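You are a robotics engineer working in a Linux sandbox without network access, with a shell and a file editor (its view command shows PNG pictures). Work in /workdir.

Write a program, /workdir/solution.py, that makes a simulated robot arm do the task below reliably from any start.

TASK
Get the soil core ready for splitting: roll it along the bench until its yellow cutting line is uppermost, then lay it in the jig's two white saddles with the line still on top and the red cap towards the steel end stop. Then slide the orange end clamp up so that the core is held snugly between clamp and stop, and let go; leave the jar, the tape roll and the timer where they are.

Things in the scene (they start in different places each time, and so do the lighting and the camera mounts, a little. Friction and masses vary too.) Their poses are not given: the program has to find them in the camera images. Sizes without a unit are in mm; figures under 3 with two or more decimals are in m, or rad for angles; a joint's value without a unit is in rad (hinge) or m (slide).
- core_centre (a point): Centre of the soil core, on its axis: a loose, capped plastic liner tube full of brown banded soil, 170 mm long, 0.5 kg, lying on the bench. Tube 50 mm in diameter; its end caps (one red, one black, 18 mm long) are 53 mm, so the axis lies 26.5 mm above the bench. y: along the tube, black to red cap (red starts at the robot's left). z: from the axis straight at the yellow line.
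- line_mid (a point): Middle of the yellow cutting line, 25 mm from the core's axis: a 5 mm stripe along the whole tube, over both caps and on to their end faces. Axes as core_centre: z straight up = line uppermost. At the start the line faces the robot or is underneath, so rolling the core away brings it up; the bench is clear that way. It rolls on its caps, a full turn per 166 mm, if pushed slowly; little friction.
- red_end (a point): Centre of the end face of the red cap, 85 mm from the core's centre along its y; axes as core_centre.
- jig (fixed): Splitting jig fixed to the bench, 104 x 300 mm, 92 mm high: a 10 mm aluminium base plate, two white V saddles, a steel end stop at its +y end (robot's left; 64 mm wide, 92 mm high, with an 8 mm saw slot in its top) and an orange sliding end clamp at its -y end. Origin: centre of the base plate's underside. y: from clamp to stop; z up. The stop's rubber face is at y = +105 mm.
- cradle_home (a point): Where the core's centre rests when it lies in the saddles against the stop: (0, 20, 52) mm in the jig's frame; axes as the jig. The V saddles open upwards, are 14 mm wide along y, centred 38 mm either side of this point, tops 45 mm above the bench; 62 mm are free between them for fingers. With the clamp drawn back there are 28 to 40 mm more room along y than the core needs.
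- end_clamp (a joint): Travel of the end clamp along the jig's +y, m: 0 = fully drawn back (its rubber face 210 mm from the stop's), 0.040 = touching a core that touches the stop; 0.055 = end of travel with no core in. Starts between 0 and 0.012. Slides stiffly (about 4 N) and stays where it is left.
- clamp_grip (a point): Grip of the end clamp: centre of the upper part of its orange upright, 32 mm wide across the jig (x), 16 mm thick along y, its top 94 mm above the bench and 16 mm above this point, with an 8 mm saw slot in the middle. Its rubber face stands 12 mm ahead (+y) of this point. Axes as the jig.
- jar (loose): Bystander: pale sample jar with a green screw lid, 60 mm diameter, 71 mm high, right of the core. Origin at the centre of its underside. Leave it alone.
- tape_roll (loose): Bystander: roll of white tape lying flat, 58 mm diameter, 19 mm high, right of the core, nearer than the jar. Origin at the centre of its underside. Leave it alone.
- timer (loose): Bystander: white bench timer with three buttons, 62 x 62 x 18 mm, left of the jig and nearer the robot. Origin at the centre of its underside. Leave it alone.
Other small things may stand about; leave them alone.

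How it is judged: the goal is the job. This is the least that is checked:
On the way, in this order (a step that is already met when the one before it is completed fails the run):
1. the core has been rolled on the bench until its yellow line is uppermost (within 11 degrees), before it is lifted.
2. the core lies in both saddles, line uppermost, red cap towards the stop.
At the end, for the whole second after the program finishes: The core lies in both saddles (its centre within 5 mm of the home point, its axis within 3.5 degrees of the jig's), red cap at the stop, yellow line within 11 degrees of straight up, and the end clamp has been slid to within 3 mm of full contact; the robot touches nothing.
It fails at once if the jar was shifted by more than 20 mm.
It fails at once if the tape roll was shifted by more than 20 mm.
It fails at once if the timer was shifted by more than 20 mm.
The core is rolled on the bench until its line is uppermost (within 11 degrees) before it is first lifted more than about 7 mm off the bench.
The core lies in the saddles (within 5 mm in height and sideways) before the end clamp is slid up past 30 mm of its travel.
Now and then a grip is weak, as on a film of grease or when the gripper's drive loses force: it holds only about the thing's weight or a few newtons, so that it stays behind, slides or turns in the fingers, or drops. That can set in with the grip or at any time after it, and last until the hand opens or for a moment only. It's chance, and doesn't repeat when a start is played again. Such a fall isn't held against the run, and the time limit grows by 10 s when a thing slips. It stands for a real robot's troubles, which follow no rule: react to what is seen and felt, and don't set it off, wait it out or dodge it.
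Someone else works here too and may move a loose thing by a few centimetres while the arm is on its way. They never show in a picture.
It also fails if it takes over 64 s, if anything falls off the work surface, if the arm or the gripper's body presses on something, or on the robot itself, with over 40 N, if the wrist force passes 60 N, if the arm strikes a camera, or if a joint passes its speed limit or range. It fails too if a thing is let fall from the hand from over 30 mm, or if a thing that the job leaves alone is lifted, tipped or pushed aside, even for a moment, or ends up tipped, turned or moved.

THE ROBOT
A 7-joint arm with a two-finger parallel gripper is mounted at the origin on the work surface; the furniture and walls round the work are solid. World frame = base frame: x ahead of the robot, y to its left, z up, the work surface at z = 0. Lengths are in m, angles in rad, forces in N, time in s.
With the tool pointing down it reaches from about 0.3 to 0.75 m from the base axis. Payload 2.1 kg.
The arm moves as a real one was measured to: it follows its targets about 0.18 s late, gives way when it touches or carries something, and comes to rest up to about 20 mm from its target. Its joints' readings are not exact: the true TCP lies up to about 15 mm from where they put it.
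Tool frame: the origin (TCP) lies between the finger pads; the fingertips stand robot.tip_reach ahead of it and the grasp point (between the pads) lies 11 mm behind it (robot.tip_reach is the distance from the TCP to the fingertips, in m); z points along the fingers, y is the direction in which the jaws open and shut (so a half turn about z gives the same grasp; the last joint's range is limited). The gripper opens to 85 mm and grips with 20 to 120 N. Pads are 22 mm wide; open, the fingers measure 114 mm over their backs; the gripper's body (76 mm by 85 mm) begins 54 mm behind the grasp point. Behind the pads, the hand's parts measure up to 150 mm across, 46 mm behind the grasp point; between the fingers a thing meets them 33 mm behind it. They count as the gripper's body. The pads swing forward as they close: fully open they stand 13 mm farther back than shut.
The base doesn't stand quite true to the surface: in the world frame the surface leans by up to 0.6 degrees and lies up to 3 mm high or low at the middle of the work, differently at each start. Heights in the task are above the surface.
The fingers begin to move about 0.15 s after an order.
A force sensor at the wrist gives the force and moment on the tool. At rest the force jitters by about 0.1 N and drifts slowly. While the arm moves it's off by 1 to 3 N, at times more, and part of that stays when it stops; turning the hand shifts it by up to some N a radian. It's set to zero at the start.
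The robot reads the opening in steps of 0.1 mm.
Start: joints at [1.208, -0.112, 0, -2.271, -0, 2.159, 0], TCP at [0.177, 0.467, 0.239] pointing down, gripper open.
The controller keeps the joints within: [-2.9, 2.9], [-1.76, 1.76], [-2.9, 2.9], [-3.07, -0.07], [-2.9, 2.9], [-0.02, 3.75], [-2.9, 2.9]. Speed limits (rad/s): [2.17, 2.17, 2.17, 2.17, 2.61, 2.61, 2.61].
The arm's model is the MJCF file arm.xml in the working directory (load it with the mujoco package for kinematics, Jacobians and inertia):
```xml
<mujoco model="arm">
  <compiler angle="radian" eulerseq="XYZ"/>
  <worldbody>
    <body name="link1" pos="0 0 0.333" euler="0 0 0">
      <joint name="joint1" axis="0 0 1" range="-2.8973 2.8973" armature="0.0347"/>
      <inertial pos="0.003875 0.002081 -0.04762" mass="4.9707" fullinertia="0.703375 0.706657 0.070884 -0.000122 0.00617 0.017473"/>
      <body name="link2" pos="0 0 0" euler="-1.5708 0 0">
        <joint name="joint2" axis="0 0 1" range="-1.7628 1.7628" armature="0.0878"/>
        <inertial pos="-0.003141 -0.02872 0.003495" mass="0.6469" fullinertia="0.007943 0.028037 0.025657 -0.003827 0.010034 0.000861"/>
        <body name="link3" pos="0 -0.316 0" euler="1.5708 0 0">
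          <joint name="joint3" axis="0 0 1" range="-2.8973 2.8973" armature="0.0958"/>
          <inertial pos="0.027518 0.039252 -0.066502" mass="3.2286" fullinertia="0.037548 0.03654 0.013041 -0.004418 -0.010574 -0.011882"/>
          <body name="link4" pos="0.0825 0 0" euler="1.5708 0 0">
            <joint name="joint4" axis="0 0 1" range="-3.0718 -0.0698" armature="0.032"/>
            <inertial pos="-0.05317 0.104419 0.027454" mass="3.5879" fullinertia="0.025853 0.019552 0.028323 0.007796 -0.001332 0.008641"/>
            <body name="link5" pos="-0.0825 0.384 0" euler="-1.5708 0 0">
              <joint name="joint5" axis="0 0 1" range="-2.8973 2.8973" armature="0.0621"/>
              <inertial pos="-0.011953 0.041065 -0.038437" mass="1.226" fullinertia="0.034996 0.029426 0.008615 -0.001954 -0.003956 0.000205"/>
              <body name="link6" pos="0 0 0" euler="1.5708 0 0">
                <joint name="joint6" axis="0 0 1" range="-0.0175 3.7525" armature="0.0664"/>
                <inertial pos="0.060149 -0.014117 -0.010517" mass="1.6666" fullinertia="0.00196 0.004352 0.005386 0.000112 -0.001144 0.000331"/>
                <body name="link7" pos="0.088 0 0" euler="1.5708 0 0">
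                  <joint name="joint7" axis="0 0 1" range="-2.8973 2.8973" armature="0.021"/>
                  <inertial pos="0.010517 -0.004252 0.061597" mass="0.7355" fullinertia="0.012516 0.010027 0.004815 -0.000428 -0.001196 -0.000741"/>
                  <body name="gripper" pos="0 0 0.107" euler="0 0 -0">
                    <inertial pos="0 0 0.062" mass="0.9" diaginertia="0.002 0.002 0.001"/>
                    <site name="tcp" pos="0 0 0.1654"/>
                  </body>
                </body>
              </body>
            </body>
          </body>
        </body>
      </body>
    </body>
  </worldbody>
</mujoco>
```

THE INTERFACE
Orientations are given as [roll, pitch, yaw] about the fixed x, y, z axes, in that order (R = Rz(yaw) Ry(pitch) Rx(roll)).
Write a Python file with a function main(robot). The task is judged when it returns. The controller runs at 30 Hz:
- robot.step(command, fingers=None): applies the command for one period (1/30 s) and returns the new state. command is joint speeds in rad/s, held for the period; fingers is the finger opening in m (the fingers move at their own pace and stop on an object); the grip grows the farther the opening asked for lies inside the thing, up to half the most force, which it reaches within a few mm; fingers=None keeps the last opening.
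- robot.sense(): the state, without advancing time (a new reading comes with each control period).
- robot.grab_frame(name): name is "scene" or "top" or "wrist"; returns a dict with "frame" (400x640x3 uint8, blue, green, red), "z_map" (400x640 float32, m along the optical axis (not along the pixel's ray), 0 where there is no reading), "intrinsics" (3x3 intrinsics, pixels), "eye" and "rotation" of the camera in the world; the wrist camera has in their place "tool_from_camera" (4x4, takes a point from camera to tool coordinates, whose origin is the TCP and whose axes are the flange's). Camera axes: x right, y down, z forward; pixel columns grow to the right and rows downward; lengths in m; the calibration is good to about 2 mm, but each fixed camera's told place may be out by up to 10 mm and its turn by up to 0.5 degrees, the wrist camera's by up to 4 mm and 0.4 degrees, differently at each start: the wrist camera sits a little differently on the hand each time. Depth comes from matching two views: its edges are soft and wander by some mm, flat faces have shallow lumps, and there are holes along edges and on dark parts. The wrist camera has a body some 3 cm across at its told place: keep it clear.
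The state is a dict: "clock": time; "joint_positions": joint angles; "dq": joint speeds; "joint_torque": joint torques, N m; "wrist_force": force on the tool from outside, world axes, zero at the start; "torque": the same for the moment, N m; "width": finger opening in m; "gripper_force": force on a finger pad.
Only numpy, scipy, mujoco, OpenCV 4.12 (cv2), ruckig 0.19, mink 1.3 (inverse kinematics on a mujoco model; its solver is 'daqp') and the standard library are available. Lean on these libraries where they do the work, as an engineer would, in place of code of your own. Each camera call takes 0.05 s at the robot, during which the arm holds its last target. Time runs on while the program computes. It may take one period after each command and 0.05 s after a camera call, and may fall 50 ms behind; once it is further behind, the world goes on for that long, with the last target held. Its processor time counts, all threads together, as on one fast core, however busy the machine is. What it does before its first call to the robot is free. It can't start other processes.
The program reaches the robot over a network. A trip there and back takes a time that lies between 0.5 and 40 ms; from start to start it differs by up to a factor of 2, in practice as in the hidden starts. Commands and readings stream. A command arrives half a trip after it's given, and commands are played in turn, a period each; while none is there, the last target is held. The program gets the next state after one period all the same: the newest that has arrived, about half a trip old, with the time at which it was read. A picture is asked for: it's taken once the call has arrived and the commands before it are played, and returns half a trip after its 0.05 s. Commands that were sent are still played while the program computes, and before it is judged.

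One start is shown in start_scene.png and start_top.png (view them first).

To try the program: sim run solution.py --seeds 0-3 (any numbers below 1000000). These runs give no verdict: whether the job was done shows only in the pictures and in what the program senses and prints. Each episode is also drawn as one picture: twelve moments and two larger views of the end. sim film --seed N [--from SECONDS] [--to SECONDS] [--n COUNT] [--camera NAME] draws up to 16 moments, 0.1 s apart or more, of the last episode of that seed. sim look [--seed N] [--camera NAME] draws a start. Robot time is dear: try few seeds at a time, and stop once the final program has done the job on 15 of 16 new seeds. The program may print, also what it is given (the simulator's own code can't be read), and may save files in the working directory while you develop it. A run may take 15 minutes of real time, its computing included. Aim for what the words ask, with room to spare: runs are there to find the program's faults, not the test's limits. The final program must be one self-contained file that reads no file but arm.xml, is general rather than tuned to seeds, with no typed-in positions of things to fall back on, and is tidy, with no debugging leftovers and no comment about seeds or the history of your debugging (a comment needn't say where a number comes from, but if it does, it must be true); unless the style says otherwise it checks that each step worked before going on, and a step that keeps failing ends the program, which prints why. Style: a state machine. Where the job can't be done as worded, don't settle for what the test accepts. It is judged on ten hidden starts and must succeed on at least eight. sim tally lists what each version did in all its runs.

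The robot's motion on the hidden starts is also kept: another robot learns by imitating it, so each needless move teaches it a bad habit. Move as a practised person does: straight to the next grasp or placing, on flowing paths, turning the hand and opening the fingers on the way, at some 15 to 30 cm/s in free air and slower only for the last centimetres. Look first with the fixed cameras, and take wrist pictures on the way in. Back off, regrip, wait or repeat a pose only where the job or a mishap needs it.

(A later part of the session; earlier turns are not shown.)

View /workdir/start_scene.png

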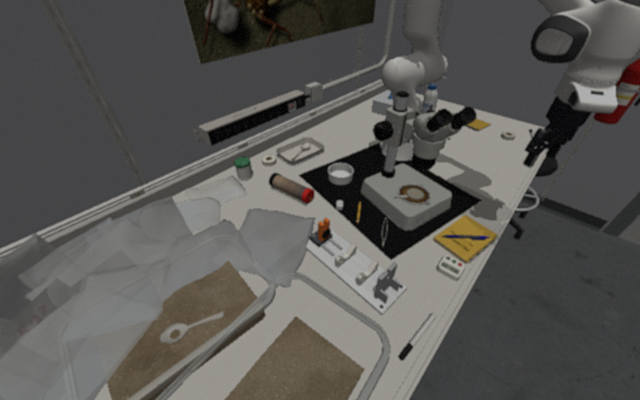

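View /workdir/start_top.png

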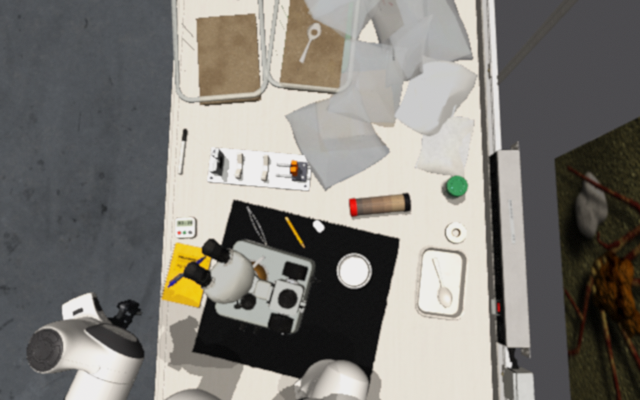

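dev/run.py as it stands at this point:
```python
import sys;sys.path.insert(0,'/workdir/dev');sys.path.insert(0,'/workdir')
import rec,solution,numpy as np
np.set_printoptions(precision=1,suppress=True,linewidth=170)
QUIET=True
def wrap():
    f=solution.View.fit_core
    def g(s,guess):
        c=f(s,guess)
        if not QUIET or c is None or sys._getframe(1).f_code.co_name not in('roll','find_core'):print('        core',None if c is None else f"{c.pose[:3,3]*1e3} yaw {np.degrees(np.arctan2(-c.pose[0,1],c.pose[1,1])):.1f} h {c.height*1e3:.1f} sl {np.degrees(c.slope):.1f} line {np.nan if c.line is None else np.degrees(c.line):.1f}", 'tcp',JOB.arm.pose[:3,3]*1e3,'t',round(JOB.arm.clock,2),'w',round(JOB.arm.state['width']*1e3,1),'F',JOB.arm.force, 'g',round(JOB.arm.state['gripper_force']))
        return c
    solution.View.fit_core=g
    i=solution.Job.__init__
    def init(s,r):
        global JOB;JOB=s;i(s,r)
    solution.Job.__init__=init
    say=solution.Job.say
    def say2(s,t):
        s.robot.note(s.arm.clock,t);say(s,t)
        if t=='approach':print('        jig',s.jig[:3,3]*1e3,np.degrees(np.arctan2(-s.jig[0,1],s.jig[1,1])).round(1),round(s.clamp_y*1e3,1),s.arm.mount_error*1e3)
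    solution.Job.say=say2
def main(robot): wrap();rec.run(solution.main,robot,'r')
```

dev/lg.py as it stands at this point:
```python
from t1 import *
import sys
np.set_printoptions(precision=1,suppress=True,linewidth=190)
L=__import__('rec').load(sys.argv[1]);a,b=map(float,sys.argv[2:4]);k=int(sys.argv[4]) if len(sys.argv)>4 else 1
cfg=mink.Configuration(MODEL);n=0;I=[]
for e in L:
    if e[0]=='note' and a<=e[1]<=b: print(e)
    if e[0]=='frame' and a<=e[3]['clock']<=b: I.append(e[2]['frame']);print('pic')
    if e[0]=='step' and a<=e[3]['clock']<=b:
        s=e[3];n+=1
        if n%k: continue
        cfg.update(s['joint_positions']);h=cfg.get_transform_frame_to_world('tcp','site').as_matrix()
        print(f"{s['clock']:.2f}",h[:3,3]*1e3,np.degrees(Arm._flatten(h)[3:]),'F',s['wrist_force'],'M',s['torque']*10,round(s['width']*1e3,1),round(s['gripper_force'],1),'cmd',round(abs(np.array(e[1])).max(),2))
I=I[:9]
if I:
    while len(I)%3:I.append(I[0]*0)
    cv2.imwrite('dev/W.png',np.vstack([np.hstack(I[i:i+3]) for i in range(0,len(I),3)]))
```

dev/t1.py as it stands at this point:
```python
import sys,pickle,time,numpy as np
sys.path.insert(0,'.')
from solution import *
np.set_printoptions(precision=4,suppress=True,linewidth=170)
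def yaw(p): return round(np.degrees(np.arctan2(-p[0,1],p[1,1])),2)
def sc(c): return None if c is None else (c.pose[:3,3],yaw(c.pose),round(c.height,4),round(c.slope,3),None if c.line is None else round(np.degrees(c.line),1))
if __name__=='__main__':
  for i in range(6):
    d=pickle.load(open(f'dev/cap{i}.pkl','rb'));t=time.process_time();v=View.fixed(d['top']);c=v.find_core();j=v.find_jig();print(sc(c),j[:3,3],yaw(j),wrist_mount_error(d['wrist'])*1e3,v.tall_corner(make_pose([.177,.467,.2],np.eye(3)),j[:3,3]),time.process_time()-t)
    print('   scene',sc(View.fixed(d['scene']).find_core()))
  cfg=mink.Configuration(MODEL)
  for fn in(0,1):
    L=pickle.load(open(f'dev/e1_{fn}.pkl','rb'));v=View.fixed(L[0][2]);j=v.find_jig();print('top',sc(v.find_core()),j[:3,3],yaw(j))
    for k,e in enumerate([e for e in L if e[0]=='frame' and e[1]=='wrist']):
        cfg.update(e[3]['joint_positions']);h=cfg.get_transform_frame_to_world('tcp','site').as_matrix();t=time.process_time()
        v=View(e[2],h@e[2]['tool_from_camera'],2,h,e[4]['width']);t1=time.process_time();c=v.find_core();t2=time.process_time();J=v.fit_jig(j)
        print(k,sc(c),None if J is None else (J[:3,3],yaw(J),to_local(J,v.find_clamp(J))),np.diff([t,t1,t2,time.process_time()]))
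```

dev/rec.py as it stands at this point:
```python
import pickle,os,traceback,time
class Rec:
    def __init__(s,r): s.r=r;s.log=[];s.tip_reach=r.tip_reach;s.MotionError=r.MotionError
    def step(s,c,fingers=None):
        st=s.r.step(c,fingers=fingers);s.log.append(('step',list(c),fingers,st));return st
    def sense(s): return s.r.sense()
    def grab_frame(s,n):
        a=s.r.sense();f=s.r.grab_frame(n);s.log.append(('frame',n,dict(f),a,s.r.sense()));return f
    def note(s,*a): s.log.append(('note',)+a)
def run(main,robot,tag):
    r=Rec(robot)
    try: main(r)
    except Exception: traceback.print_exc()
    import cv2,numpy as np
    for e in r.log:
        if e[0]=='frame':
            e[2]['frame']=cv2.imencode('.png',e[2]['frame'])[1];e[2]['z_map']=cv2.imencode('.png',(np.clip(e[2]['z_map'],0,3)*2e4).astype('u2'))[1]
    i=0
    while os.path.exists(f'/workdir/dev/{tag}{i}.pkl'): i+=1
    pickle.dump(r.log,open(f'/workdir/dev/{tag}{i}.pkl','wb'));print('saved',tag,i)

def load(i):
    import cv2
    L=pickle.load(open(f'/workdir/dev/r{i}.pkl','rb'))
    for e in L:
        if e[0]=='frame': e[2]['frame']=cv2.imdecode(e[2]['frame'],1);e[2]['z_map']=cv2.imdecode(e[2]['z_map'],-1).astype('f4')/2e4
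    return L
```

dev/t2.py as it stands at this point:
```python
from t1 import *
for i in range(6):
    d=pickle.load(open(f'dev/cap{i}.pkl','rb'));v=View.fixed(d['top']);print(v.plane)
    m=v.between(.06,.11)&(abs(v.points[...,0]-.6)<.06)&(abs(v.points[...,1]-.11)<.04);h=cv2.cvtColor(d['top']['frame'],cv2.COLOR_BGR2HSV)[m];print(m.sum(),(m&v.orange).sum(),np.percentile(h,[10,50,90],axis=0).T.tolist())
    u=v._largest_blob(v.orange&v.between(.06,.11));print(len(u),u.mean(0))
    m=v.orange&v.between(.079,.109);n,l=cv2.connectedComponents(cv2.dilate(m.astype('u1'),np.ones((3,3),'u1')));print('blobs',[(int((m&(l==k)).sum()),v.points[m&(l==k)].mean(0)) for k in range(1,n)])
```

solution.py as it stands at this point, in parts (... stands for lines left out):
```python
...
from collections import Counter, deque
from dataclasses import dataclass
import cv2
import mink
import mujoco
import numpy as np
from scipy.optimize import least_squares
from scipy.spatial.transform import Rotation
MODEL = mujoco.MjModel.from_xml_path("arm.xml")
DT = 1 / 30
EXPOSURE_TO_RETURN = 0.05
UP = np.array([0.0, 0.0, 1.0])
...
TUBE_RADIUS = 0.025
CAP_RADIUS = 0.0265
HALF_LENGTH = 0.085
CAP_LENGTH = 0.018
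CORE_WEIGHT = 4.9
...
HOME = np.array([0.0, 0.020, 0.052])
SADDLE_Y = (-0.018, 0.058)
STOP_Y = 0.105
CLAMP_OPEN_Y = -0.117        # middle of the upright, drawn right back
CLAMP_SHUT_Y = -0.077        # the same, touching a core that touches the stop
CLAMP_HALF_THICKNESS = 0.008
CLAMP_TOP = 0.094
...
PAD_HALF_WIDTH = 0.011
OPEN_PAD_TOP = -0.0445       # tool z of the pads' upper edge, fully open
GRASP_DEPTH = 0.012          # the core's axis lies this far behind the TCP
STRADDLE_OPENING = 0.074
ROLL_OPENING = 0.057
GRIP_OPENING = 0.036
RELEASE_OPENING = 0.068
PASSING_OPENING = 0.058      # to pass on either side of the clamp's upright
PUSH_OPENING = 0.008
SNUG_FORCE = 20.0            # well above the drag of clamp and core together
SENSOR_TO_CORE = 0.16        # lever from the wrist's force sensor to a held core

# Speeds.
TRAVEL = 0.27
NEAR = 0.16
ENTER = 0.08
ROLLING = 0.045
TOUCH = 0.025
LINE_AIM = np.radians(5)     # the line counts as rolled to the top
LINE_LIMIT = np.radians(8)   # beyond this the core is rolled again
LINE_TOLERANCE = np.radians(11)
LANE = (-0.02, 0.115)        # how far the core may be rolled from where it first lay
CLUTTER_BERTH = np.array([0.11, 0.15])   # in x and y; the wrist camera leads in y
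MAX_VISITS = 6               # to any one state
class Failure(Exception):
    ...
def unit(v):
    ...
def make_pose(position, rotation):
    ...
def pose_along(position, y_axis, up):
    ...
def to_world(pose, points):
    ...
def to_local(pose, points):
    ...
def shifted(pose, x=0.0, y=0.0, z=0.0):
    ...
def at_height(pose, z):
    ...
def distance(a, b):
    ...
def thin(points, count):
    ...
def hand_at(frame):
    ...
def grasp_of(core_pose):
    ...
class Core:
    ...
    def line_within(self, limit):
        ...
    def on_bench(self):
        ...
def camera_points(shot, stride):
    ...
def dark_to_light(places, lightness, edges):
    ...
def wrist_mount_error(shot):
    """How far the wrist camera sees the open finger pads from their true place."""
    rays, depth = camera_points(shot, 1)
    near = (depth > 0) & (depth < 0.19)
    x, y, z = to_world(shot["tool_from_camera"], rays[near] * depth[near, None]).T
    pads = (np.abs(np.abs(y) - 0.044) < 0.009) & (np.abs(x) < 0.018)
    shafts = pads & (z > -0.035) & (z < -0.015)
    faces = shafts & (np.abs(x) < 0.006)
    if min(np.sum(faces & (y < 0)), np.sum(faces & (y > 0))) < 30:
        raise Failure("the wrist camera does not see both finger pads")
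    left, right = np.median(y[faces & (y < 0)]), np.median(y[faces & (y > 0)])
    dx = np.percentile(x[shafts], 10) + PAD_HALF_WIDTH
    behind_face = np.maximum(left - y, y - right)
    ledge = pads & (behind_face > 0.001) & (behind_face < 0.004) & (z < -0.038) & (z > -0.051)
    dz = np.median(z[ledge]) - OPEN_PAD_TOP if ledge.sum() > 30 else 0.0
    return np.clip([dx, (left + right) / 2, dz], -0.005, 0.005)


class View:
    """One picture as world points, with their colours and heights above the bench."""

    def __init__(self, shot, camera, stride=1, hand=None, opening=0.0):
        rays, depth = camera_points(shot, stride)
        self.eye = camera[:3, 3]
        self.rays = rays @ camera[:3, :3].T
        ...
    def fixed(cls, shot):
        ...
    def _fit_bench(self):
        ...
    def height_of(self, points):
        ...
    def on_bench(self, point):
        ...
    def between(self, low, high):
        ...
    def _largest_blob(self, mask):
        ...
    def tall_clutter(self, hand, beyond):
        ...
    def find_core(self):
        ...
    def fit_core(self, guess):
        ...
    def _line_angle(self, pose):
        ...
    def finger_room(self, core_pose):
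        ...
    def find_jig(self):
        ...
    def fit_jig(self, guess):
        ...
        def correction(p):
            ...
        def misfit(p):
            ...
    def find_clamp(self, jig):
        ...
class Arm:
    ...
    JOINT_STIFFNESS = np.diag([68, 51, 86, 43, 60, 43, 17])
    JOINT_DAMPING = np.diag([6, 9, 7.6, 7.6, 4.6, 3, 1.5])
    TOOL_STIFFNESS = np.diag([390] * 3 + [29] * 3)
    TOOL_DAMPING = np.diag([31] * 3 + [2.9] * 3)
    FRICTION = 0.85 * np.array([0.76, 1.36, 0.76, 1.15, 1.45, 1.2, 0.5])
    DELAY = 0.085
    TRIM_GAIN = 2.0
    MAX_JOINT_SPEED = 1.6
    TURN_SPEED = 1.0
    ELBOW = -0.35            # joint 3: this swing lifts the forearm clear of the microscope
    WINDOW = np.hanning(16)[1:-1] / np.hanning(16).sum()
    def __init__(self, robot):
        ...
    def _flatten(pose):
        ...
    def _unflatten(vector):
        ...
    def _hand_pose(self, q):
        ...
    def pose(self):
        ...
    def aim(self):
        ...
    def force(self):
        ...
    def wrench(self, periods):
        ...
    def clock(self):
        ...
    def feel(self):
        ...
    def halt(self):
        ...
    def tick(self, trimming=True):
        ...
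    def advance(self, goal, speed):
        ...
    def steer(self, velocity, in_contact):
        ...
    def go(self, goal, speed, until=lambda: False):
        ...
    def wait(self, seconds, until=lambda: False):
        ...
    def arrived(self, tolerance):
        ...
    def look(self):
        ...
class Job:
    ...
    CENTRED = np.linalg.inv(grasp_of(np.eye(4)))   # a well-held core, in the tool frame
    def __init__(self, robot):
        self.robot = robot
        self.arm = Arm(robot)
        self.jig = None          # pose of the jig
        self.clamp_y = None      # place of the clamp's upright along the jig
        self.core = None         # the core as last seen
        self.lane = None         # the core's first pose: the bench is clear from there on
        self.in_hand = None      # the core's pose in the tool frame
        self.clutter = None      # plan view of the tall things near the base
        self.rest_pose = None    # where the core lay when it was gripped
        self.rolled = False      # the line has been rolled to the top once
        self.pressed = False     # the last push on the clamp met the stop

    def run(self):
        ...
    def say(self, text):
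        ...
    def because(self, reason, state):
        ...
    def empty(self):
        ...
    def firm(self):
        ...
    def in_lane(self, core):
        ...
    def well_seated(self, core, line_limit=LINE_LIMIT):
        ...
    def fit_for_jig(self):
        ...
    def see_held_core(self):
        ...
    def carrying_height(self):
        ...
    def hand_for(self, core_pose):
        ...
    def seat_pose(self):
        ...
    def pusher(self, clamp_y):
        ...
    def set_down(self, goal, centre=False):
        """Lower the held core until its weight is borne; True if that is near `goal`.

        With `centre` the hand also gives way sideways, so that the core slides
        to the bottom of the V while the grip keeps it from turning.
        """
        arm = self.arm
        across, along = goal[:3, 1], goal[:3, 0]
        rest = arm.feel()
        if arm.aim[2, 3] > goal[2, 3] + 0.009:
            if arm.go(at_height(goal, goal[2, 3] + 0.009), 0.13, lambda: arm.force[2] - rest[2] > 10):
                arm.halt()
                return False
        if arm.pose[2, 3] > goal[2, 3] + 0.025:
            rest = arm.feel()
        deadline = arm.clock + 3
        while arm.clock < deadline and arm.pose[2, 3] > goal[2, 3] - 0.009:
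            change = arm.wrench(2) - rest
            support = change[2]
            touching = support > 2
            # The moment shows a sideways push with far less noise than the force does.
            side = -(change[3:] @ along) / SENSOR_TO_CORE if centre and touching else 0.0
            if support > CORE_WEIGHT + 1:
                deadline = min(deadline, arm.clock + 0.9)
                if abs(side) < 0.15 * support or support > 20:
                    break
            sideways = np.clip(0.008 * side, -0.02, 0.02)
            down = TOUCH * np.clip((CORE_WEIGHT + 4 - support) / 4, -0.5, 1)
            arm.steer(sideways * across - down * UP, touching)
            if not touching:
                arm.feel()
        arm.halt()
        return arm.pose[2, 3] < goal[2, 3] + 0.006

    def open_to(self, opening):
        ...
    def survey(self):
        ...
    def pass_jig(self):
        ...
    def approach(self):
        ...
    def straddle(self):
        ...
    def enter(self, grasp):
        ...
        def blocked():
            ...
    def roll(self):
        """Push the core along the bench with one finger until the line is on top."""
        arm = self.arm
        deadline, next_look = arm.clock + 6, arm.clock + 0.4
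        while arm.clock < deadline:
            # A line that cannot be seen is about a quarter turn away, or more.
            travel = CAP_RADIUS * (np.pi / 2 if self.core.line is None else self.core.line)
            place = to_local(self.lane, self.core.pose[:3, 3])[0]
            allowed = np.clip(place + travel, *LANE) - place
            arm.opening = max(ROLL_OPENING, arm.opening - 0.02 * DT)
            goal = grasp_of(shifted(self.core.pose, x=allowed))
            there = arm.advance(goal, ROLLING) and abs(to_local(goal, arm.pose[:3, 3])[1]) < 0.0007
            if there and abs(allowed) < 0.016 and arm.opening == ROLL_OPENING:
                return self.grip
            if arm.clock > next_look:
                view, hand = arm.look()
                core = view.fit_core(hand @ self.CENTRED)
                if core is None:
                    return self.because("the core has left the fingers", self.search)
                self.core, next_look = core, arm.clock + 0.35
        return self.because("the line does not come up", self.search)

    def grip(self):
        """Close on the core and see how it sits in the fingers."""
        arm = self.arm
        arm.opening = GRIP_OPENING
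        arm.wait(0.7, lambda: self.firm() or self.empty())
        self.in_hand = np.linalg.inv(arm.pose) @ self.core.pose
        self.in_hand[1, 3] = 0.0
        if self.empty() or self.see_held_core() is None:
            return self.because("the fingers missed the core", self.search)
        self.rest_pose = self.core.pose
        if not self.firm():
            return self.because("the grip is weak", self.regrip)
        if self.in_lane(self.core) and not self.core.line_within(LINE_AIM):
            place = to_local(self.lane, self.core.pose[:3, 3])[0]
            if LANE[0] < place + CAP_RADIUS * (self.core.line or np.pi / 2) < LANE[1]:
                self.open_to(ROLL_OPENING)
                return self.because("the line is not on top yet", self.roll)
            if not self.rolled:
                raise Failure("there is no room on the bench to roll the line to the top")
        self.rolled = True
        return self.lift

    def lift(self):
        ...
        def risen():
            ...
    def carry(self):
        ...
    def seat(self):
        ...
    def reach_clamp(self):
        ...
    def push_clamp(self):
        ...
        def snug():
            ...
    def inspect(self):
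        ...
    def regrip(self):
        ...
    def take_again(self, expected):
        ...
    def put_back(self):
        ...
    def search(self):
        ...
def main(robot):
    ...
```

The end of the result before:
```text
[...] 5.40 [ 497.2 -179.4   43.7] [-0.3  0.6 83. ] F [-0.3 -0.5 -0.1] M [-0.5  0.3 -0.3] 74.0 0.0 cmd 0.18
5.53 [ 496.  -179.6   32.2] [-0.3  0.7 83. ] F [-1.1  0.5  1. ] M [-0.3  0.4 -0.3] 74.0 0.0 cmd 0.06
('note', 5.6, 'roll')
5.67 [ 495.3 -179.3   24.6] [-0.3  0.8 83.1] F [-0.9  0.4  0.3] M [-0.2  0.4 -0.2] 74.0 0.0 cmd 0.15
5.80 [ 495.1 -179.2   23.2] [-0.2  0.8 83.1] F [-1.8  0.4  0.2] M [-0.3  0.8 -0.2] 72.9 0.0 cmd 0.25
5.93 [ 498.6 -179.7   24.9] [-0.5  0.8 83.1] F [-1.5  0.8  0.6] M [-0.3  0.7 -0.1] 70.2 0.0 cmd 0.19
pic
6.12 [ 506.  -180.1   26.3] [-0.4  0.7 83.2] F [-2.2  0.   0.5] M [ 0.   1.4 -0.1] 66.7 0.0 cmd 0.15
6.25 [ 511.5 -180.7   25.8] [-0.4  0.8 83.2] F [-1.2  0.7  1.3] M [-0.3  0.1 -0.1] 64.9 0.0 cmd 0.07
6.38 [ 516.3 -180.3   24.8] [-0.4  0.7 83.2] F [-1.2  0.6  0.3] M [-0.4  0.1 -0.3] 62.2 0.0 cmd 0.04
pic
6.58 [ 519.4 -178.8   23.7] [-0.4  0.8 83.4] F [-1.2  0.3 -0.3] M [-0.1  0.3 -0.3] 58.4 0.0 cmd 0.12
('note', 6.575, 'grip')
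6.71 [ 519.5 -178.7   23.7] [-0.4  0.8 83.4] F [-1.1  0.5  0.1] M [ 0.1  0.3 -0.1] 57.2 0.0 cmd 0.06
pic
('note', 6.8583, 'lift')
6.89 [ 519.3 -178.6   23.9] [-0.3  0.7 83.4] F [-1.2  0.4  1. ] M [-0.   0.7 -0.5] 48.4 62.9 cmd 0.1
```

```bash
cd /workdir; python - <<'E'
s=open('solution.py').read()
def rep(a,b):
    global s
    assert s.count(a)==1,a
    s=s.replace(a,b)
rep('''        deadline = arm.clock + 3
''','''        deadline, velocity = arm.clock + 3, -TOUCH * UP
''')
rep('''            sideways = np.clip(0.008 * side, -0.02, 0.02)
            down = TOUCH * np.clip((CORE_WEIGHT + 4 - support) / 4, -0.5, 1)
            arm.steer(sideways * across - down * UP, touching)
''','''            sideways = np.clip(0.006 * side, -0.018, 0.018)
            down = TOUCH * np.clip((CORE_WEIGHT + 5 - support) / 7, 0.15, 1)
            velocity += 0.25 * (sideways * across - down * UP - velocity)
            arm.steer(velocity, touching)
''')
rep('''            place = to_local(self.lane, self.core.pose[:3, 3])[0]
            allowed''','''            travel += np.clip(travel, -GRIP_SKID, GRIP_SKID)
            place = to_local(self.lane, self.core.pose[:3, 3])[0]
            allowed''')
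rep("SNUG_FORCE = 20.0 ","GRIP_SKID = 0.0012           # rolling lost while the fingers close\nSNUG_FORCE = 23.0 ")
open('solution.py','w').write(s)
E
rm dev/r*.pkl; sim run dev/run.py --seeds 8-11 | grep -vE "s  (survey|pass_jig|approach|straddle)$"
```

```text
seed 8: ran (16.89 s, 0.27 s of it while the program computed)
  peaks (forces smoothed over 0.04 s; joint_speed as a share of its limit): {'wrist_N': 26.7, 'joint_speed': 0.35}; upsets: ['core was moved 16 mm at 3.7 s']
  printed:
            jig [602.4 209.5   6.2] -9.1 -111.8 [0.5 2.6 0.2]
      5.5 s  roll
      6.6 s  grip
            core [ 526.4 -125.8   32.6] yaw 3.9 h 26.0 sl -0.4 line -2.8 tcp [ 526.6 -125.9   21. ] t 6.86 w 48.4 F [ 2.5 -0.8 -1.1] g 63
      6.9 s  lift
            core [ 526.  -125.4   44.4] yaw 4.1 h 37.4 sl -0.4 line -3.4 tcp [ 526.5 -125.3   39.9] t 7.34 w 48.4 F [ 2.  -0.8 -7.4] g 63
      7.3 s  carry
            core [596.5 186.4 148.1] yaw -7.7 h 141.3 sl 0.0 line -2.8 tcp [599.4 197.9 136.8] t 9.06 w 48.4 F [ 2.7 -0.1 -5.5] g 63
      9.1 s  seat
     10.9 s  reach_clamp
            core [602.6 215.1  58.1] yaw -8.5 h 51.6 sl 0.2 line -3.8 tcp [597.1 174.6  93.8] t 11.68 w 68.0 F [2.  0.4 1. ] g 0
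     12.2 s  push_clamp
     14.2 s  inspect
            core [604.4 229.   56.7] yaw -9.0 h 51.2 sl 0.1 line -3.9 tcp [581.7  98.2 148.7] t 15.4 w 68.0 F [ 1.3  0.2 -0.3] g 0
     15.4 s  done: line -3.9 deg from the top, clamp at 38 mm
    saved r 1
seed 9: ran (17.75 s, 0.28 s of it while the program computed)
  peaks (forces smoothed over 0.04 s; joint_speed as a share of its limit): {'wrist_N': 27.54, 'joint_speed': 0.38}; upsets: ['core was moved 22 mm at 3.9 s']
  printed:
            jig [628.7 227.8   5.4] -10.7 -111.3 [-0.7 -0.4 -0.2]
      5.7 s  roll
      7.2 s  grip
            core [ 531.6 -188.2   32.9] yaw 3.6 h 26.0 sl -0.4 line 0.9 tcp [ 531.9 -189.3   21.4] t 7.47 w 48.4 F [-2.6  0.6  0.4] g 63
      7.5 s  lift
            core [ 531.  -186.4   43. ] yaw 2.9 h 35.8 sl -0.5 line 0.2 tcp [ 531.7 -187.    38.2] t 7.96 w 48.4 F [-0.1  1.4 -8.6] g 63
      8.0 s  carry
            core [622.6 204.9 147.4] yaw -9.1 h 141.2 sl 0.1 line 0.8 tcp [625.4 215.2 136.1] t 10.01 w 48.4 F [ 0.4  0.6 -5.2] g 63
     10.0 s  seat
     11.8 s  reach_clamp
            core [628.9 231.3  56.9] yaw -10.5 h 51.5 sl 0.3 line 0.3 tcp [624.2 199.5  95.7] t 12.57 w 68.0 F [-0.6  2.1  0.8] g 0
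     13.1 s  push_clamp
     15.0 s  inspect
            core [630.9 246.7  55.1] yaw -10.1 h 51.2 sl 0.0 line -0.2 tcp [605.3 118.1 148.7] t 16.25 w 68.0 F [-0.2  0.7 -0.3] g 0
     16.2 s  done: line -0.2 deg from the top, clamp at 38 mm
    saved r 3
seed 10: ran (13.75 s, 0.29 s of it while the program computed)
  peaks (forces smoothed over 0.04 s; joint_speed as a share of its limit): {'wrist_N': 5.12, 'joint_speed': 0.36}
  printed:
            jig [594.9 218.2   8.3] -1.5 -105.2 [ 1.8 -0.9  1.1]
      5.5 s  roll
      7.1 s  grip
            core [ 574.1 -198.    32.6] yaw -12.7 h 26.3 sl -0.2 line -10.1 tcp [ 570.1 -195.7   20.7] t 7.41 w 48.4 F [-1.2 -0.2  1. ] g 63
      7.6 s    the line is not on top yet
      7.6 s  roll
      9.7 s  grip
            core [ 573.4 -198.    32.6] yaw -12.7 h 26.4 sl -0.1 line -8.9 tcp [ 568.9 -197.3   20.6] t 9.97 w 48.4 F [ 2.1 -0.2  0.1] g 63
     10.2 s    the line is not on top yet
     10.2 s  roll
     10.2 s  grip
            core [ 572.8 -197.9   32.6] yaw -12.7 h 26.3 sl -0.2 line -8.0 tcp [ 568.3 -197.3   20.4] t 10.48 w 48.5 F [ 0.8 -0.2 -1.1] g 63
     10.7 s    the line is not on top yet
     10.7 s  roll
     10.7 s  grip
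            core [ 572.4 -197.8   32.6] yaw -12.7 h 26.2 sl -0.2 line -7.9 tcp [ 568.  -197.2   20.5] t 11.0 w 48.5 F [ 0.3  0.2 -1.4] g 63
     11.2 s    the line is not on top yet
     11.2 s  roll
     11.2 s  grip
            core [ 572.  -197.7   32.6] yaw -12.5 h 26.2 sl -0.2 line -7.3 tcp [ 567.5 -197.1   20.6] t 11.52 w 48.4 F [ 0.4  0.1 -1.2] g 63
     11.7 s    the line is not on top yet
     11.7 s  roll
     11.8 s  grip
            core [ 571.7 -197.6   32.5] yaw -12.6 h 26.2 sl -0.4 line -6.9 tcp [ 567.3 -196.9   20.7] t 12.03 w 48.4 F [ 0.5 -0.1 -1.1] g 63
     12.2 s    the line is not on top yet
     12.2 s  stopped: step 'roll' was tried 6 times without success
    saved r 0
seed 11: ran (18.71 s, 0.3 s of it while the program computed)
  peaks (forces smoothed over 0.04 s; joint_speed as a share of its limit): {'wrist_N': 25.95, 'joint_speed': 0.39}
  printed:
            jig [627.9 192.8   4.2] 10.3 -109.6 [ 2.7 -0.   1.8]
      5.6 s  roll
      7.8 s  grip
            core [ 541.1 -187.6   30.8] yaw -15.7 h 26.1 sl -0.4 line 0.7 tcp [ 541.6 -186.9   19.1] t 8.11 w 48.4 F [-0.5  0.1 -1.1] g 63
      8.1 s  lift
            core [ 540.1 -190.8   43.3] yaw -14.7 h 38.2 sl -0.6 line 0.4 tcp [ 540.5 -190.8   38.8] t 8.6 w 48.4 F [ 0.4 -0.7 -7.4] g 63
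      8.6 s  carry
            core [617.5 165.  146.3] yaw 6.3 h 141.5 sl -0.2 line 0.8 tcp [620.2 178.1 134.7] t 10.45 w 48.4 F [ 0.8 -0.3 -5.7] g 63
     10.4 s  seat
     12.6 s  reach_clamp
            core [627.5 196.5  55.9] yaw 10.7 h 51.4 sl -0.2 line 0.6 tcp [635.  161.3  94.1] t 13.4 w 68.0 F [0.8 0.5 0.4] g 0
     14.0 s  push_clamp
     16.0 s  inspect
            core [623.5 210.2  53.8] yaw 10.6 h 51.0 sl -0.4 line 0.7 tcp [647.4  82.6 147.2] t 17.18 w 68.0 F [ 1.1 -0.3 -0.2] g 0
     17.2 s  done: line +0.7 deg from the top, clamp at 37 mm
    saved r 2
seed 8 drawn, picture: /workdir/pics/film_24_8.png
seed 9 drawn, picture: /workdir/pics/film_24_9.png
seed 10 drawn, picture: /workdir/pics/film_24_10.png
seed 11 drawn, picture: /workdir/pics/film_24_11.png
4 run
```

```bash
cd /workdir; python dev/lg.py 0 5.5 10 3; cat > dev/t5.py <<'E'
from t1 import *
import rec
for i in (0,1):
  L=rec.load(i)
  for e in [e for e in L if e[0]=='frame' and e[1]=='wrist'][:10]:
    shot=e[2];rays,d=camera_points(shot,1);n=(d>0)&(d<.19);x,y,z=to_world(shot['tool_from_camera'],rays[n]*d[n,None]).T;w=e[4]['width']/2
    m=(abs(x)<.006)&(z>-.04)&(z<-.02)&(abs(abs(y)-w)<.008)
    print(i,round(e[4]['clock'],2),round(w*1e3,1),[np.percentile(y[m&(s*y>0)],[25,50,75])*1e3 if (m&(s*y>0)).any() else None for s in(-1,1)],shot['tool_from_camera'][:3,3])
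E
python dev/t5.py
```

View /workdir/dev/W.png

```text
('note', 5.5333, 'roll')
5.57 [ 521.2 -190.3   22.1] [-0.4  0.6 76.9] F [-0.4 -0.2 -0.5] M [-0.5  0.  -0.1] 74.0 0.0 cmd 0.13
5.67 [ 521.  -190.4   20.4] [-0.3  0.7 76.9] F [-0.4 -0.2 -0.3] M [-0.6  0.2 -0.2] 74.0 0.0 cmd 0.26
5.77 [ 522.5 -190.4   21.2] [-0.5  0.7 77. ] F [-0.8 -0.1 -0.4] M [-0.1  0.7 -0.2] 72.2 0.0 cmd 0.22
5.87 [ 526.  -190.5   22.7] [-0.6  0.7 77.1] F [-2.1 -0.6  2.3] M [-1.9  8.3  0. ] 70.2 2.6 cmd 0.19
5.97 [ 529.3 -190.6   23.3] [-0.5  0.6 77.2] F [-1.2  0.8  1. ] M [0.1 1.9 0. ] 68.2 0.4 cmd 0.15
pic
6.12 [ 535.8 -191.6   23. ] [-0.5  0.7 77.3] F [-0.4 -0.6 -0.5] M [-0.3  0.  -0. ] 65.4 0.0 cmd 0.15
6.22 [ 539.6 -192.5   22.1] [-0.5  0.7 77.3] F [-0.8 -0.8 -0.4] M [-0.2  0.2  0. ] 64.3 0.0 cmd 0.15
6.32 [ 542.7 -192.9   21.2] [-0.4  0.7 77.3] F [ 0.2 -0.6 -1. ] M [-0.3  0.7  0. ] 62.2 0.0 cmd 0.16
pic
6.47 [ 548.  -193.2   20.5] [-0.3  0.7 77.3] F [-0.5 -0.3  0.6] M [-0.4  0.1 -0. ] 59.4 0.0 cmd 0.17
6.57 [ 551.6 -193.4   20.4] [-0.4  0.7 77.4] F [-0.6 -0.5 -0.3] M [-0.4  0.2 -0. ] 58.0 0.0 cmd 0.16
6.67 [ 555.2 -193.7   20.3] [-0.4  0.7 77.4] F [-0.  -1.  -0.4] M [-0.1  0.1 -0.2] 57.1 0.0 cmd 0.17
6.77 [ 559.  -194.    20.3] [-0.4  0.7 77.5] F [-1.  -0.3  0.4] M [ 0.1  1.5 -0.2] 57.0 0.3 cmd 0.14
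pic
6.92 [ 565.3 -194.6   20.6] [-0.4  0.7 77.7] F [ 0.2 -0.3  0.4] M [-0.2 -0.1 -0.1] 57.0 0.0 cmd 0.05
7.03 [ 568.3 -195.1   20.6] [-0.4  0.7 77.7] F [ 0.3 -0.1 -0.2] M [-0.2 -0.1 -0.1] 57.0 0.0 cmd 0.06
7.12 [ 570.2 -195.5   20.5] [-0.5  0.8 77.8] F [ 0.2 -0.4 -0.1] M [-0.3 -0.1 -0. ] 57.0 0.0 cmd 0.14
('note', 7.125, 'grip')
7.22 [ 570.5 -195.6   20.6] [-0.5  0.8 77.8] F [-0.  -0.6 -0.1] M [-0.2  0.3 -0.2] 57.0 0.0 cmd 0.05
7.33 [ 570.  -195.5   20.4] [-0.4  0.8 77.8] F [-0.7 -0.1  0.2] M [ 0.3  2.4 -0.3] 51.2 0.4 cmd 0.02
pic
7.47 [ 570.1 -195.7   20.7] [-0.5  0.8 77.8] F [0.2 0.3 0.2] M [ 0.9 -1.3 -0.2] 48.4 62.8 cmd 0.01
7.58 [ 570.1 -195.7   20.7] [-0.5  0.8 77.8] F [-1.   0.1 -1.9] M [ 0.5  0.9 -0. ] 49.9 2.8 cmd 0.01
('note', 7.6083, '  the line is not on top yet')
('note', 7.6083, 'roll')
7.67 [ 569.9 -196.    20.6] [-0.5  0.8 77.8] F [ 0.2 -0.4  0.1] M [-0.3 -0.  -0.1] 57.0 0.0 cmd 0.09
7.78 [ 569.8 -196.6   20.7] [-0.5  0.8 77.7] F [ 0.  -0.4 -0.1] M [-0.3  0.4 -0.1] 57.0 0.0 cmd 0.13
7.88 [ 569.6 -197.2   20.8] [-0.5  0.8 77.7] F [-0.1 -0.4  0.1] M [-0.3  0.1 -0.2] 57.0 0.0 cmd 0.02
7.97 [ 569.5 -197.5   20.8] [-0.5  0.9 77.7] F [-0.2 -0.5  0. ] M [-0.4  0.1 -0.1] 57.0 0.0 cmd 0.09
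pic
8.12 [ 569.5 -197.5   20.8] [-0.5  0.9 77.7] F [-0.2 -0.1  0.1] M [-0.3  0.1 -0.1] 57.0 0.0 cmd 0.08
8.22 [ 569.5 -197.5   20.8] [-0.5  0.9 77.7] F [-0.3 -0.2  0. ] M [-0.2  0.1 -0.1] 57.0 0.0 cmd 0.03
8.32 [ 569.5 -197.5   20.8] [-0.5  0.9 77.7] F [-0.2 -0.3  0.1] M [-0.2  0.2 -0.1] 57.0 0.0 cmd 0.02
8.43 [ 569.5 -197.6   20.9] [-0.5  0.9 77.6] F [-0.2 -0.2  0.2] M [-0.4  0.2 -0.2] 57.0 0.0 cmd 0.02
pic
8.57 [ 569.5 -197.6   20.9] [-0.5  0.9 77.6] F [-0.2 -0.1  0.1] M [-0.3  0.1 -0.2] 57.0 0.0 cmd 0.02
8.68 [ 569.5 -197.5   20.9] [-0.5  0.8 77.6] F [-0.2 -0.2  0.2] M [-0.3  0.2 -0. ] 57.0 0.0 cmd 0.04
8.78 [ 569.6 -197.5   20.9] [-0.5  0.8 77.5] F [-0.2 -0.2 -0.1] M [-0.2  0.  -0.1] 57.0 0.0 cmd 0.01
8.88 [ 569.6 -197.4   20.9] [-0.5  0.8 77.5] F [-0.4 -0.2 -0. ] M [-0.3  0.1 -0.1] 57.0 0.0 cmd 0.04
pic
9.03 [ 569.6 -197.5   20.9] [-0.5  0.8 77.5] F [-0.2 -0.3  0.1] M [-0.4  0.1 -0.1] 57.0 0.0 cmd 0.03
9.12 [ 569.6 -197.5   20.9] [-0.5  0.8 77.5] F [-0.2 -0.3  0.1] M [-0.3 -0.  -0.2] 57.0 0.0 cmd 0.04
9.22 [ 569.7 -197.4   20.9] [-0.5  0.7 77.4] F [-0.2 -0.4 -0.1] M [-0.2  0.2 -0.2] 57.0 0.0 cmd 0.02
pic
9.38 [ 569.6 -197.3   20.8] [-0.5  0.7 77.3] F [-0.2 -0.3 -0.3] M [-0.1  0.1 -0.1] 57.0 0.0 cmd 0.06
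9.47 [ 569.3 -197.2   20.6] [-0.5  0.7 77.3] F [-0.2 -0.7 -0.4] M [-0.2  0.2 -0.1] 57.0 0.0 cmd 0.11
9.57 [ 569.  -197.2   20.4] [-0.5  0.7 77.3] F [-0.2 -0.3 -0.5] M [-0.2  0.2 -0.1] 57.0 0.0 cmd 0.05
9.68 [ 568.6 -197.1   20.1] [-0.4  0.7 77.3] F [-0.2 -0.1 -0.3] M [-0.2  0.3 -0.2] 57.0 0.0 cmd 0.04
('note', 9.675, 'grip')
9.78 [ 568.3 -197.1   19.9] [-0.4  0.7 77.3] F [-0.3 -0.4 -0.1] M [-0.3  0.2 -0.1] 57.0 0.0 cmd 0.08
9.88 [ 568.3 -197.1   19.9] [-0.4  0.7 77.3] F [ 5.4 -0.5  3.4] M [ -1.4 -21.7   0.5] 51.2 3.4 cmd 0.01
pic
0 0.17 42.7 [array([-48.8612, -39.2754, -39.0791]), array([45.9084, 46.1139, 46.3266])] [-0.085  -0.013  -0.1355]
0 2.83 37.0 [array([-42.5958, -33.9315, -33.5903]), array([40.3534, 40.5843, 40.9891])] [-0.085  -0.013  -0.1355]
0 4.08 37.0 [array([-42.834 , -33.815 , -33.4756]), array([40.3894, 40.6723, 41.1855])] [-0.085  -0.013  -0.1355]
0 4.47 37.0 [array([-42.5164, -33.6607, -33.4313]), array([40.3802, 40.5647, 41.0765])] [-0.085  -0.013  -0.1355]
0 6.02 33.7 [array([-38.7112, -30.6262, -30.3638]), array([37.3808, 37.6301, 38.6097])] [-0.085  -0.013  -0.1355]
0 6.43 30.0 [array([-34.7548, -26.826 , -23.7379]), array([33.7818, 34.0992, 35.3198])] [-0.085  -0.013  -0.1355]
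0 6.86 28.5 [array([-25.9934, -24.8349, -22.0632]), array([31.7199, 32.1654, 33.3071])] [-0.085  -0.013  -0.1355]
0 7.41 24.2 [array([-21.4322, -20.3892, -17.8066]), array([20.9823, 27.6575, 28.9861])] [-0.085  -0.013  -0.1355]
0 8.09 28.5 [array([-34.2503, -26.6911, -25.0763]), array([31.4818, 31.9859, 33.225 ])] [-0.085  -0.013  -0.1355]
0 8.51 28.5 [array([-33.9358, -25.5236, -24.9435]), array([31.5003, 32.0557, 33.369 ])] [-0.085  -0.013  -0.1355]
1 0.17 42.7 [array([-40.3916, -40.2589, -40.141 ]), array([45.2358, 45.4523, 45.628 ])] [-0.085  -0.013  -0.1355]
1 2.87 37.0 [array([-34.6171, -34.4605, -34.3587]), array([39.5526, 39.7487, 39.9968])] [-0.085  -0.013  -0.1355]
1 3.98 37.0 [array([-34.6531, -34.5166, -34.4154]), array([39.5342, 39.7786, 40.0029])] [-0.085  -0.013  -0.1355]
1 4.43 37.0 [array([-34.5941, -34.4832, -34.4035]), array([39.5128, 39.7451, 40.0014])] [-0.085  -0.013  -0.1355]
1 5.95 33.7 [array([-31.6755, -31.4708, -27.654 ]), array([36.7991, 37.0207, 37.4202])] [-0.085  -0.013  -0.1355]
1 6.38 29.9 [array([-27.9078, -25.8616, -23.809 ]), array([32.9941, 33.2383, 34.1054])] [-0.085  -0.013  -0.1355]
1 6.86 24.2 [array([-21.5524, -19.8196, -17.8437]), array([21.077 , 26.7857, 27.6627])] [-0.085  -0.013  -0.1355]
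1 7.34 24.2 [array([-21.6547, -19.9102, -17.7593]), array([20.7353, 26.6182, 27.3823])] [-0.085  -0.013  -0.1355]
1 9.06 24.2 [array([-21.6004, -19.8586, -18.0722]), array([21.3623, 26.7342, 27.9663])] [-0.085  -0.013  -0.1355]
1 11.65 34.0 [array([-31.6487, -31.4877, -31.4033]), array([36.5557, 36.7599, 37.0509])] [-0.085  -0.013  -0.1355]
```

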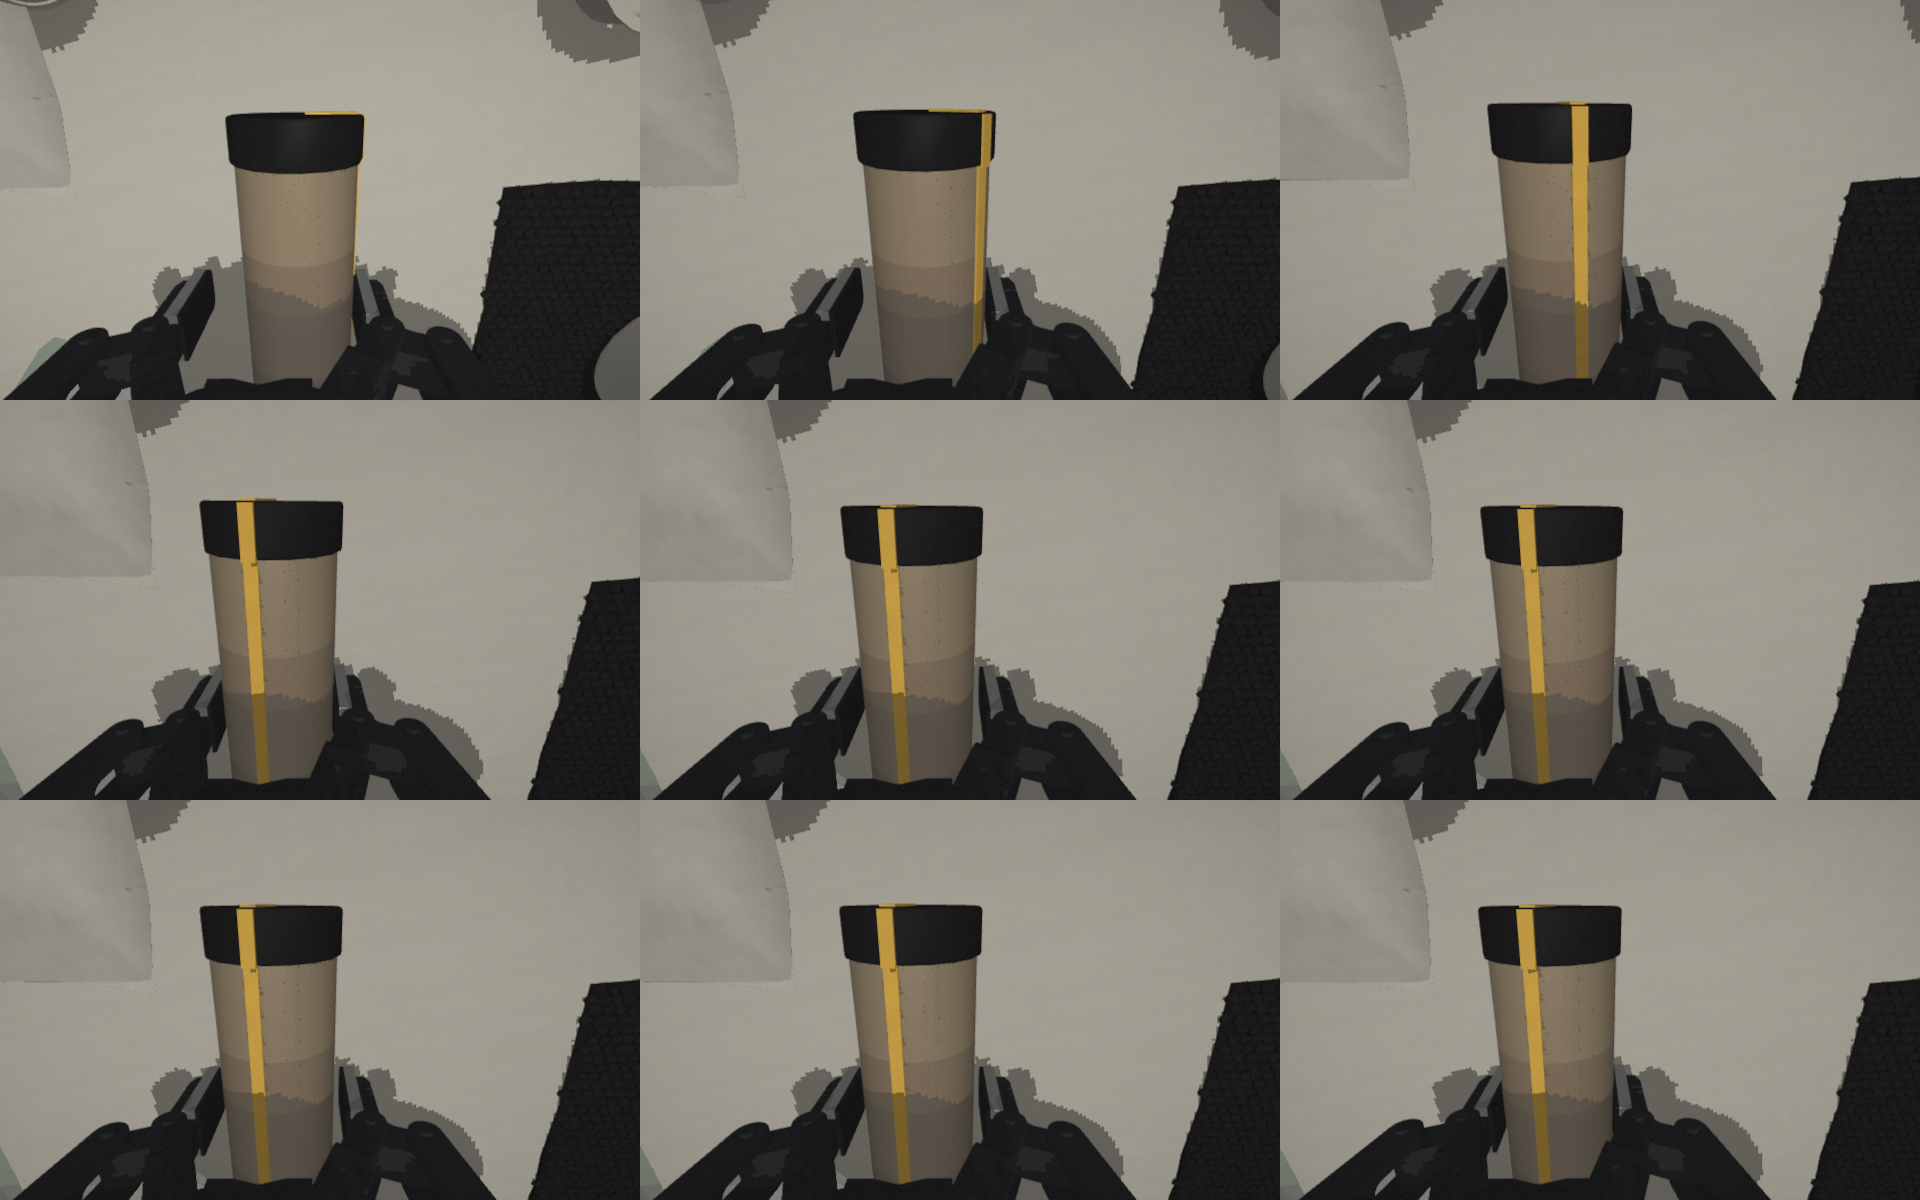

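```bash
cd /workdir; python - <<'E'
s=open('solution.py').read()
def rep(a,b):
    global s
    assert s.count(a)==1,a
    s=s.replace(a,b)
a=s.index("    pads = (np.abs(np.abs(y)");b=s.index("class View")
s=s[:a]+'''    pads = (np.abs(np.abs(y) - 0.044) < 0.010) & (np.abs(x) < 0.02)
    shafts = pads & (z > -0.035) & (z < -0.015)
    if min(np.sum(shafts & (y < 0)), np.sum(shafts & (y > 0))) < 100:
        raise Failure("the wrist camera does not see both finger pads")
    dx = np.percentile(x[shafts], 10) + PAD_HALF_WIDTH
    faces = shafts & (x > dx - 0.002) & (x < dx + 0.008)
    left, right = np.median(y[faces & (y < 0)]), np.median(y[faces & (y > 0)])
    behind_face = np.maximum(left - y, y - right)
    ledge = (pads & (x > dx - 0.009) & (behind_face > 0.001) & (behind_face < 0.004)
             & (np.abs(z - OPEN_PAD_TOP) < 0.0065))
    dz = np.median(z[ledge]) - OPEN_PAD_TOP if ledge.sum() > 15 else 0.0
    return np.clip([dx, (left + right) / 2, dz], -0.005, 0.005)


'''+s[b:]
rep("goal = grasp_of(shifted(self.core.pose, x=allowed))","goal = grasp_of(shifted(self.core.pose, x=allowed - self.in_hand[1, 3]))")
rep("self.in_hand = None      # the core's pose in the tool frame","self.in_hand = self.CENTRED   # the core's pose in the tool frame")
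open('solution.py','w').write(s)
E
cat > dev/t6.py <<'E'
from t1 import *
import rec
S=[pickle.load(open(f'dev/cap{i}.pkl','rb'))['wrist'] for i in range(6)]+[[e for e in rec.load(i) if e[0]=='frame' and e[1]=='wrist'][0][2] for i in range(4)]
rng=np.random.default_rng(0)
for sh in S:
    e0=wrist_mount_error(sh);E=[]
    for _ in range(30):
        d=rng.uniform(-.0045,.0045,3);s2=dict(sh);T=sh['tool_from_camera'].copy();T[:3,3]+=d-e0;s2['tool_from_camera']=T;E.append(wrist_mount_error(s2)-d)
    print(e0*1e3,abs(np.array(E)).max(0)*1e3)
E
python dev/t6.py; python dev/lg.py 2 11.3 12.8 2
```

```text
[2.3709 0.7365 1.0357] [0.0286 0.0222 0.1272]
[-1.0631  0.9068 -1.6418] [0.0486 0.0276 0.2428]
[ 1.6201 -0.2825 -0.9471] [0.0138 0.0322 0.161 ]
[ 0.9151  3.6941 -0.3721] [0.0287 0.0276 0.1591]
[-1.2834  0.9304  3.3461] [0.0623 0.0994 0.096 ]
[-3.2367  0.1347  2.4973] [0.0428 0.0491 0.1294]
[1.7561 3.523  1.9694] [0.0344 0.0505 0.1546]
[ 0.5104  2.6008 -0.1095] [0.0417 0.0242 0.138 ]
[2.6643 0.0285 1.836 ] [0.0203 0.005  0.0557]
[-0.6504 -0.4181 -0.6025] [0.0259 0.0427 0.0693]
11.35 [625.8 200.5  53.4] [ -0.5   1.2 100.2] F [ 1.   0.  -5.6] M [ 0.3 -0.2 -0.2] 48.4 62.6 cmd 0.05
11.42 [625.5 201.   47.4] [ -0.5   1.2 100.2] F [-0.4 -0.2 -6.6] M [ 0.2 -0.2 -0. ] 48.4 62.6 cmd 0.05
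11.48 [626.6 201.6  45.4] [ -0.8   1.2 100.3] F [ 1.2  0.2 -4.7] M [-0.4 -1.6  0. ] 48.4 62.5 cmd 0.08
11.55 [626.7 201.8  45.2] [ -0.8   1.2 100.3] F [ 1.1 -0.8 -3.7] M [-1.7 -0.1  0.3] 48.4 62.6 cmd 0.09
11.62 [626.7 201.8  45.1] [ -0.8   1.1 100.3] F [ 1.  -1.2 -2.7] M [-2.6  0.6  0.6] 48.4 62.6 cmd 0.06
11.68 [626.6 201.8  45.1] [ -0.8   1.1 100.3] F [ 1.  -1.8 -1.5] M [-4.2  0.8  0.6] 48.4 62.7 cmd 0.13
11.75 [626.6 201.9  45. ] [ -0.8   1.1 100.3] F [ 1.1 -2.2 -0.5] M [-5.   0.7  0.7] 48.4 62.8 cmd 0.09
11.82 [626.6 201.9  45. ] [ -0.8   1.1 100.3] F [ 0.8 -2.3  0.1] M [-5.4  1.6  0.8] 48.4 62.8 cmd 0.08
11.88 [626.6 201.9  45. ] [ -0.8   1.  100.4] F [ 0.4 -2.4  0.6] M [-5.8  2.2  0.8] 48.4 62.8 cmd 0.11
11.95 [626.6 201.9  44.9] [ -0.8   1.  100.4] F [ 0.1 -2.2  2. ] M [-5.7  3.2  1.1] 48.4 62.9 cmd 0.11
12.02 [626.7 201.9  44.8] [ -0.9   1.  100.4] F [-0.3 -2.   3.6] M [-5.2  4.8  1.4] 48.4 63.0 cmd 0.18
12.08 [626.7 201.8  44.7] [ -0.9   1.  100.4] F [-0.7 -1.8  4.7] M [-4.4  5.9  1.7] 48.4 63.1 cmd 0.13
12.15 [626.7 201.8  44.7] [ -0.9   1.  100.5] F [ 0.  -1.6  3.7] M [-3.9  4.   1.7] 48.4 63.2 cmd 0.09
12.22 [626.7 201.9  44.7] [ -1.1   1.  100.5] F [ 0.4 -1.7  3.4] M [-4.1  2.2  1.4] 48.4 63.1 cmd 0.06
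12.28 [626.6 201.9  44.7] [ -1.2   1.  100.5] F [ 0.9 -1.8  3.4] M [-4.1  0.8  1.4] 48.4 63.1 cmd 0.02
12.35 [626.5 202.   44.8] [ -1.4   1.  100.5] F [ 1.5 -1.7  3.8] M [-4.1  0.2  1.4] 48.4 63.2 cmd 1.24
12.42 [626.7 202.   45. ] [ -1.5   1.  100.5] F [ 1.9 -1.6 -2.1] M [-3.8 -1.7  0.9] 48.4 63.0 cmd 0.04
12.48 [626.7 202.   45.1] [ -1.5   1.  100.5] F [-0.  -0.1 -2.9] M [ 1.1  2.6 -0.1] 49.9 3.7 cmd 0.01
12.55 [627.1 202.4  45.8] [ -1.6   1.  100.5] F [ 0.5 -0.5  0.4] M [ 0.2  0.1 -0. ] 59.1 0.0 cmd 0.01
('note', 12.5833, 'reach_clamp')
12.62 [627.6 202.8  47.1] [ -1.7   0.9 100.5] F [ 0.9 -0.4  0.2] M [ 0.   0.1 -0.1] 67.5 0.0 cmd 0.05
12.68 [628.1 203.2  48.2] [ -1.8   0.9 100.5] F [ 1.  -0.4 -0.3] M [-0.1  0.2 -0.1] 68.0 0.0 cmd 0.29
12.75 [628.5 203.5  49.4] [ -1.9   0.8 100.5] F [ 0.8 -0.2 -0.7] M [-0.3  0.6 -0.1] 68.0 0.0 cmd 0.31
```

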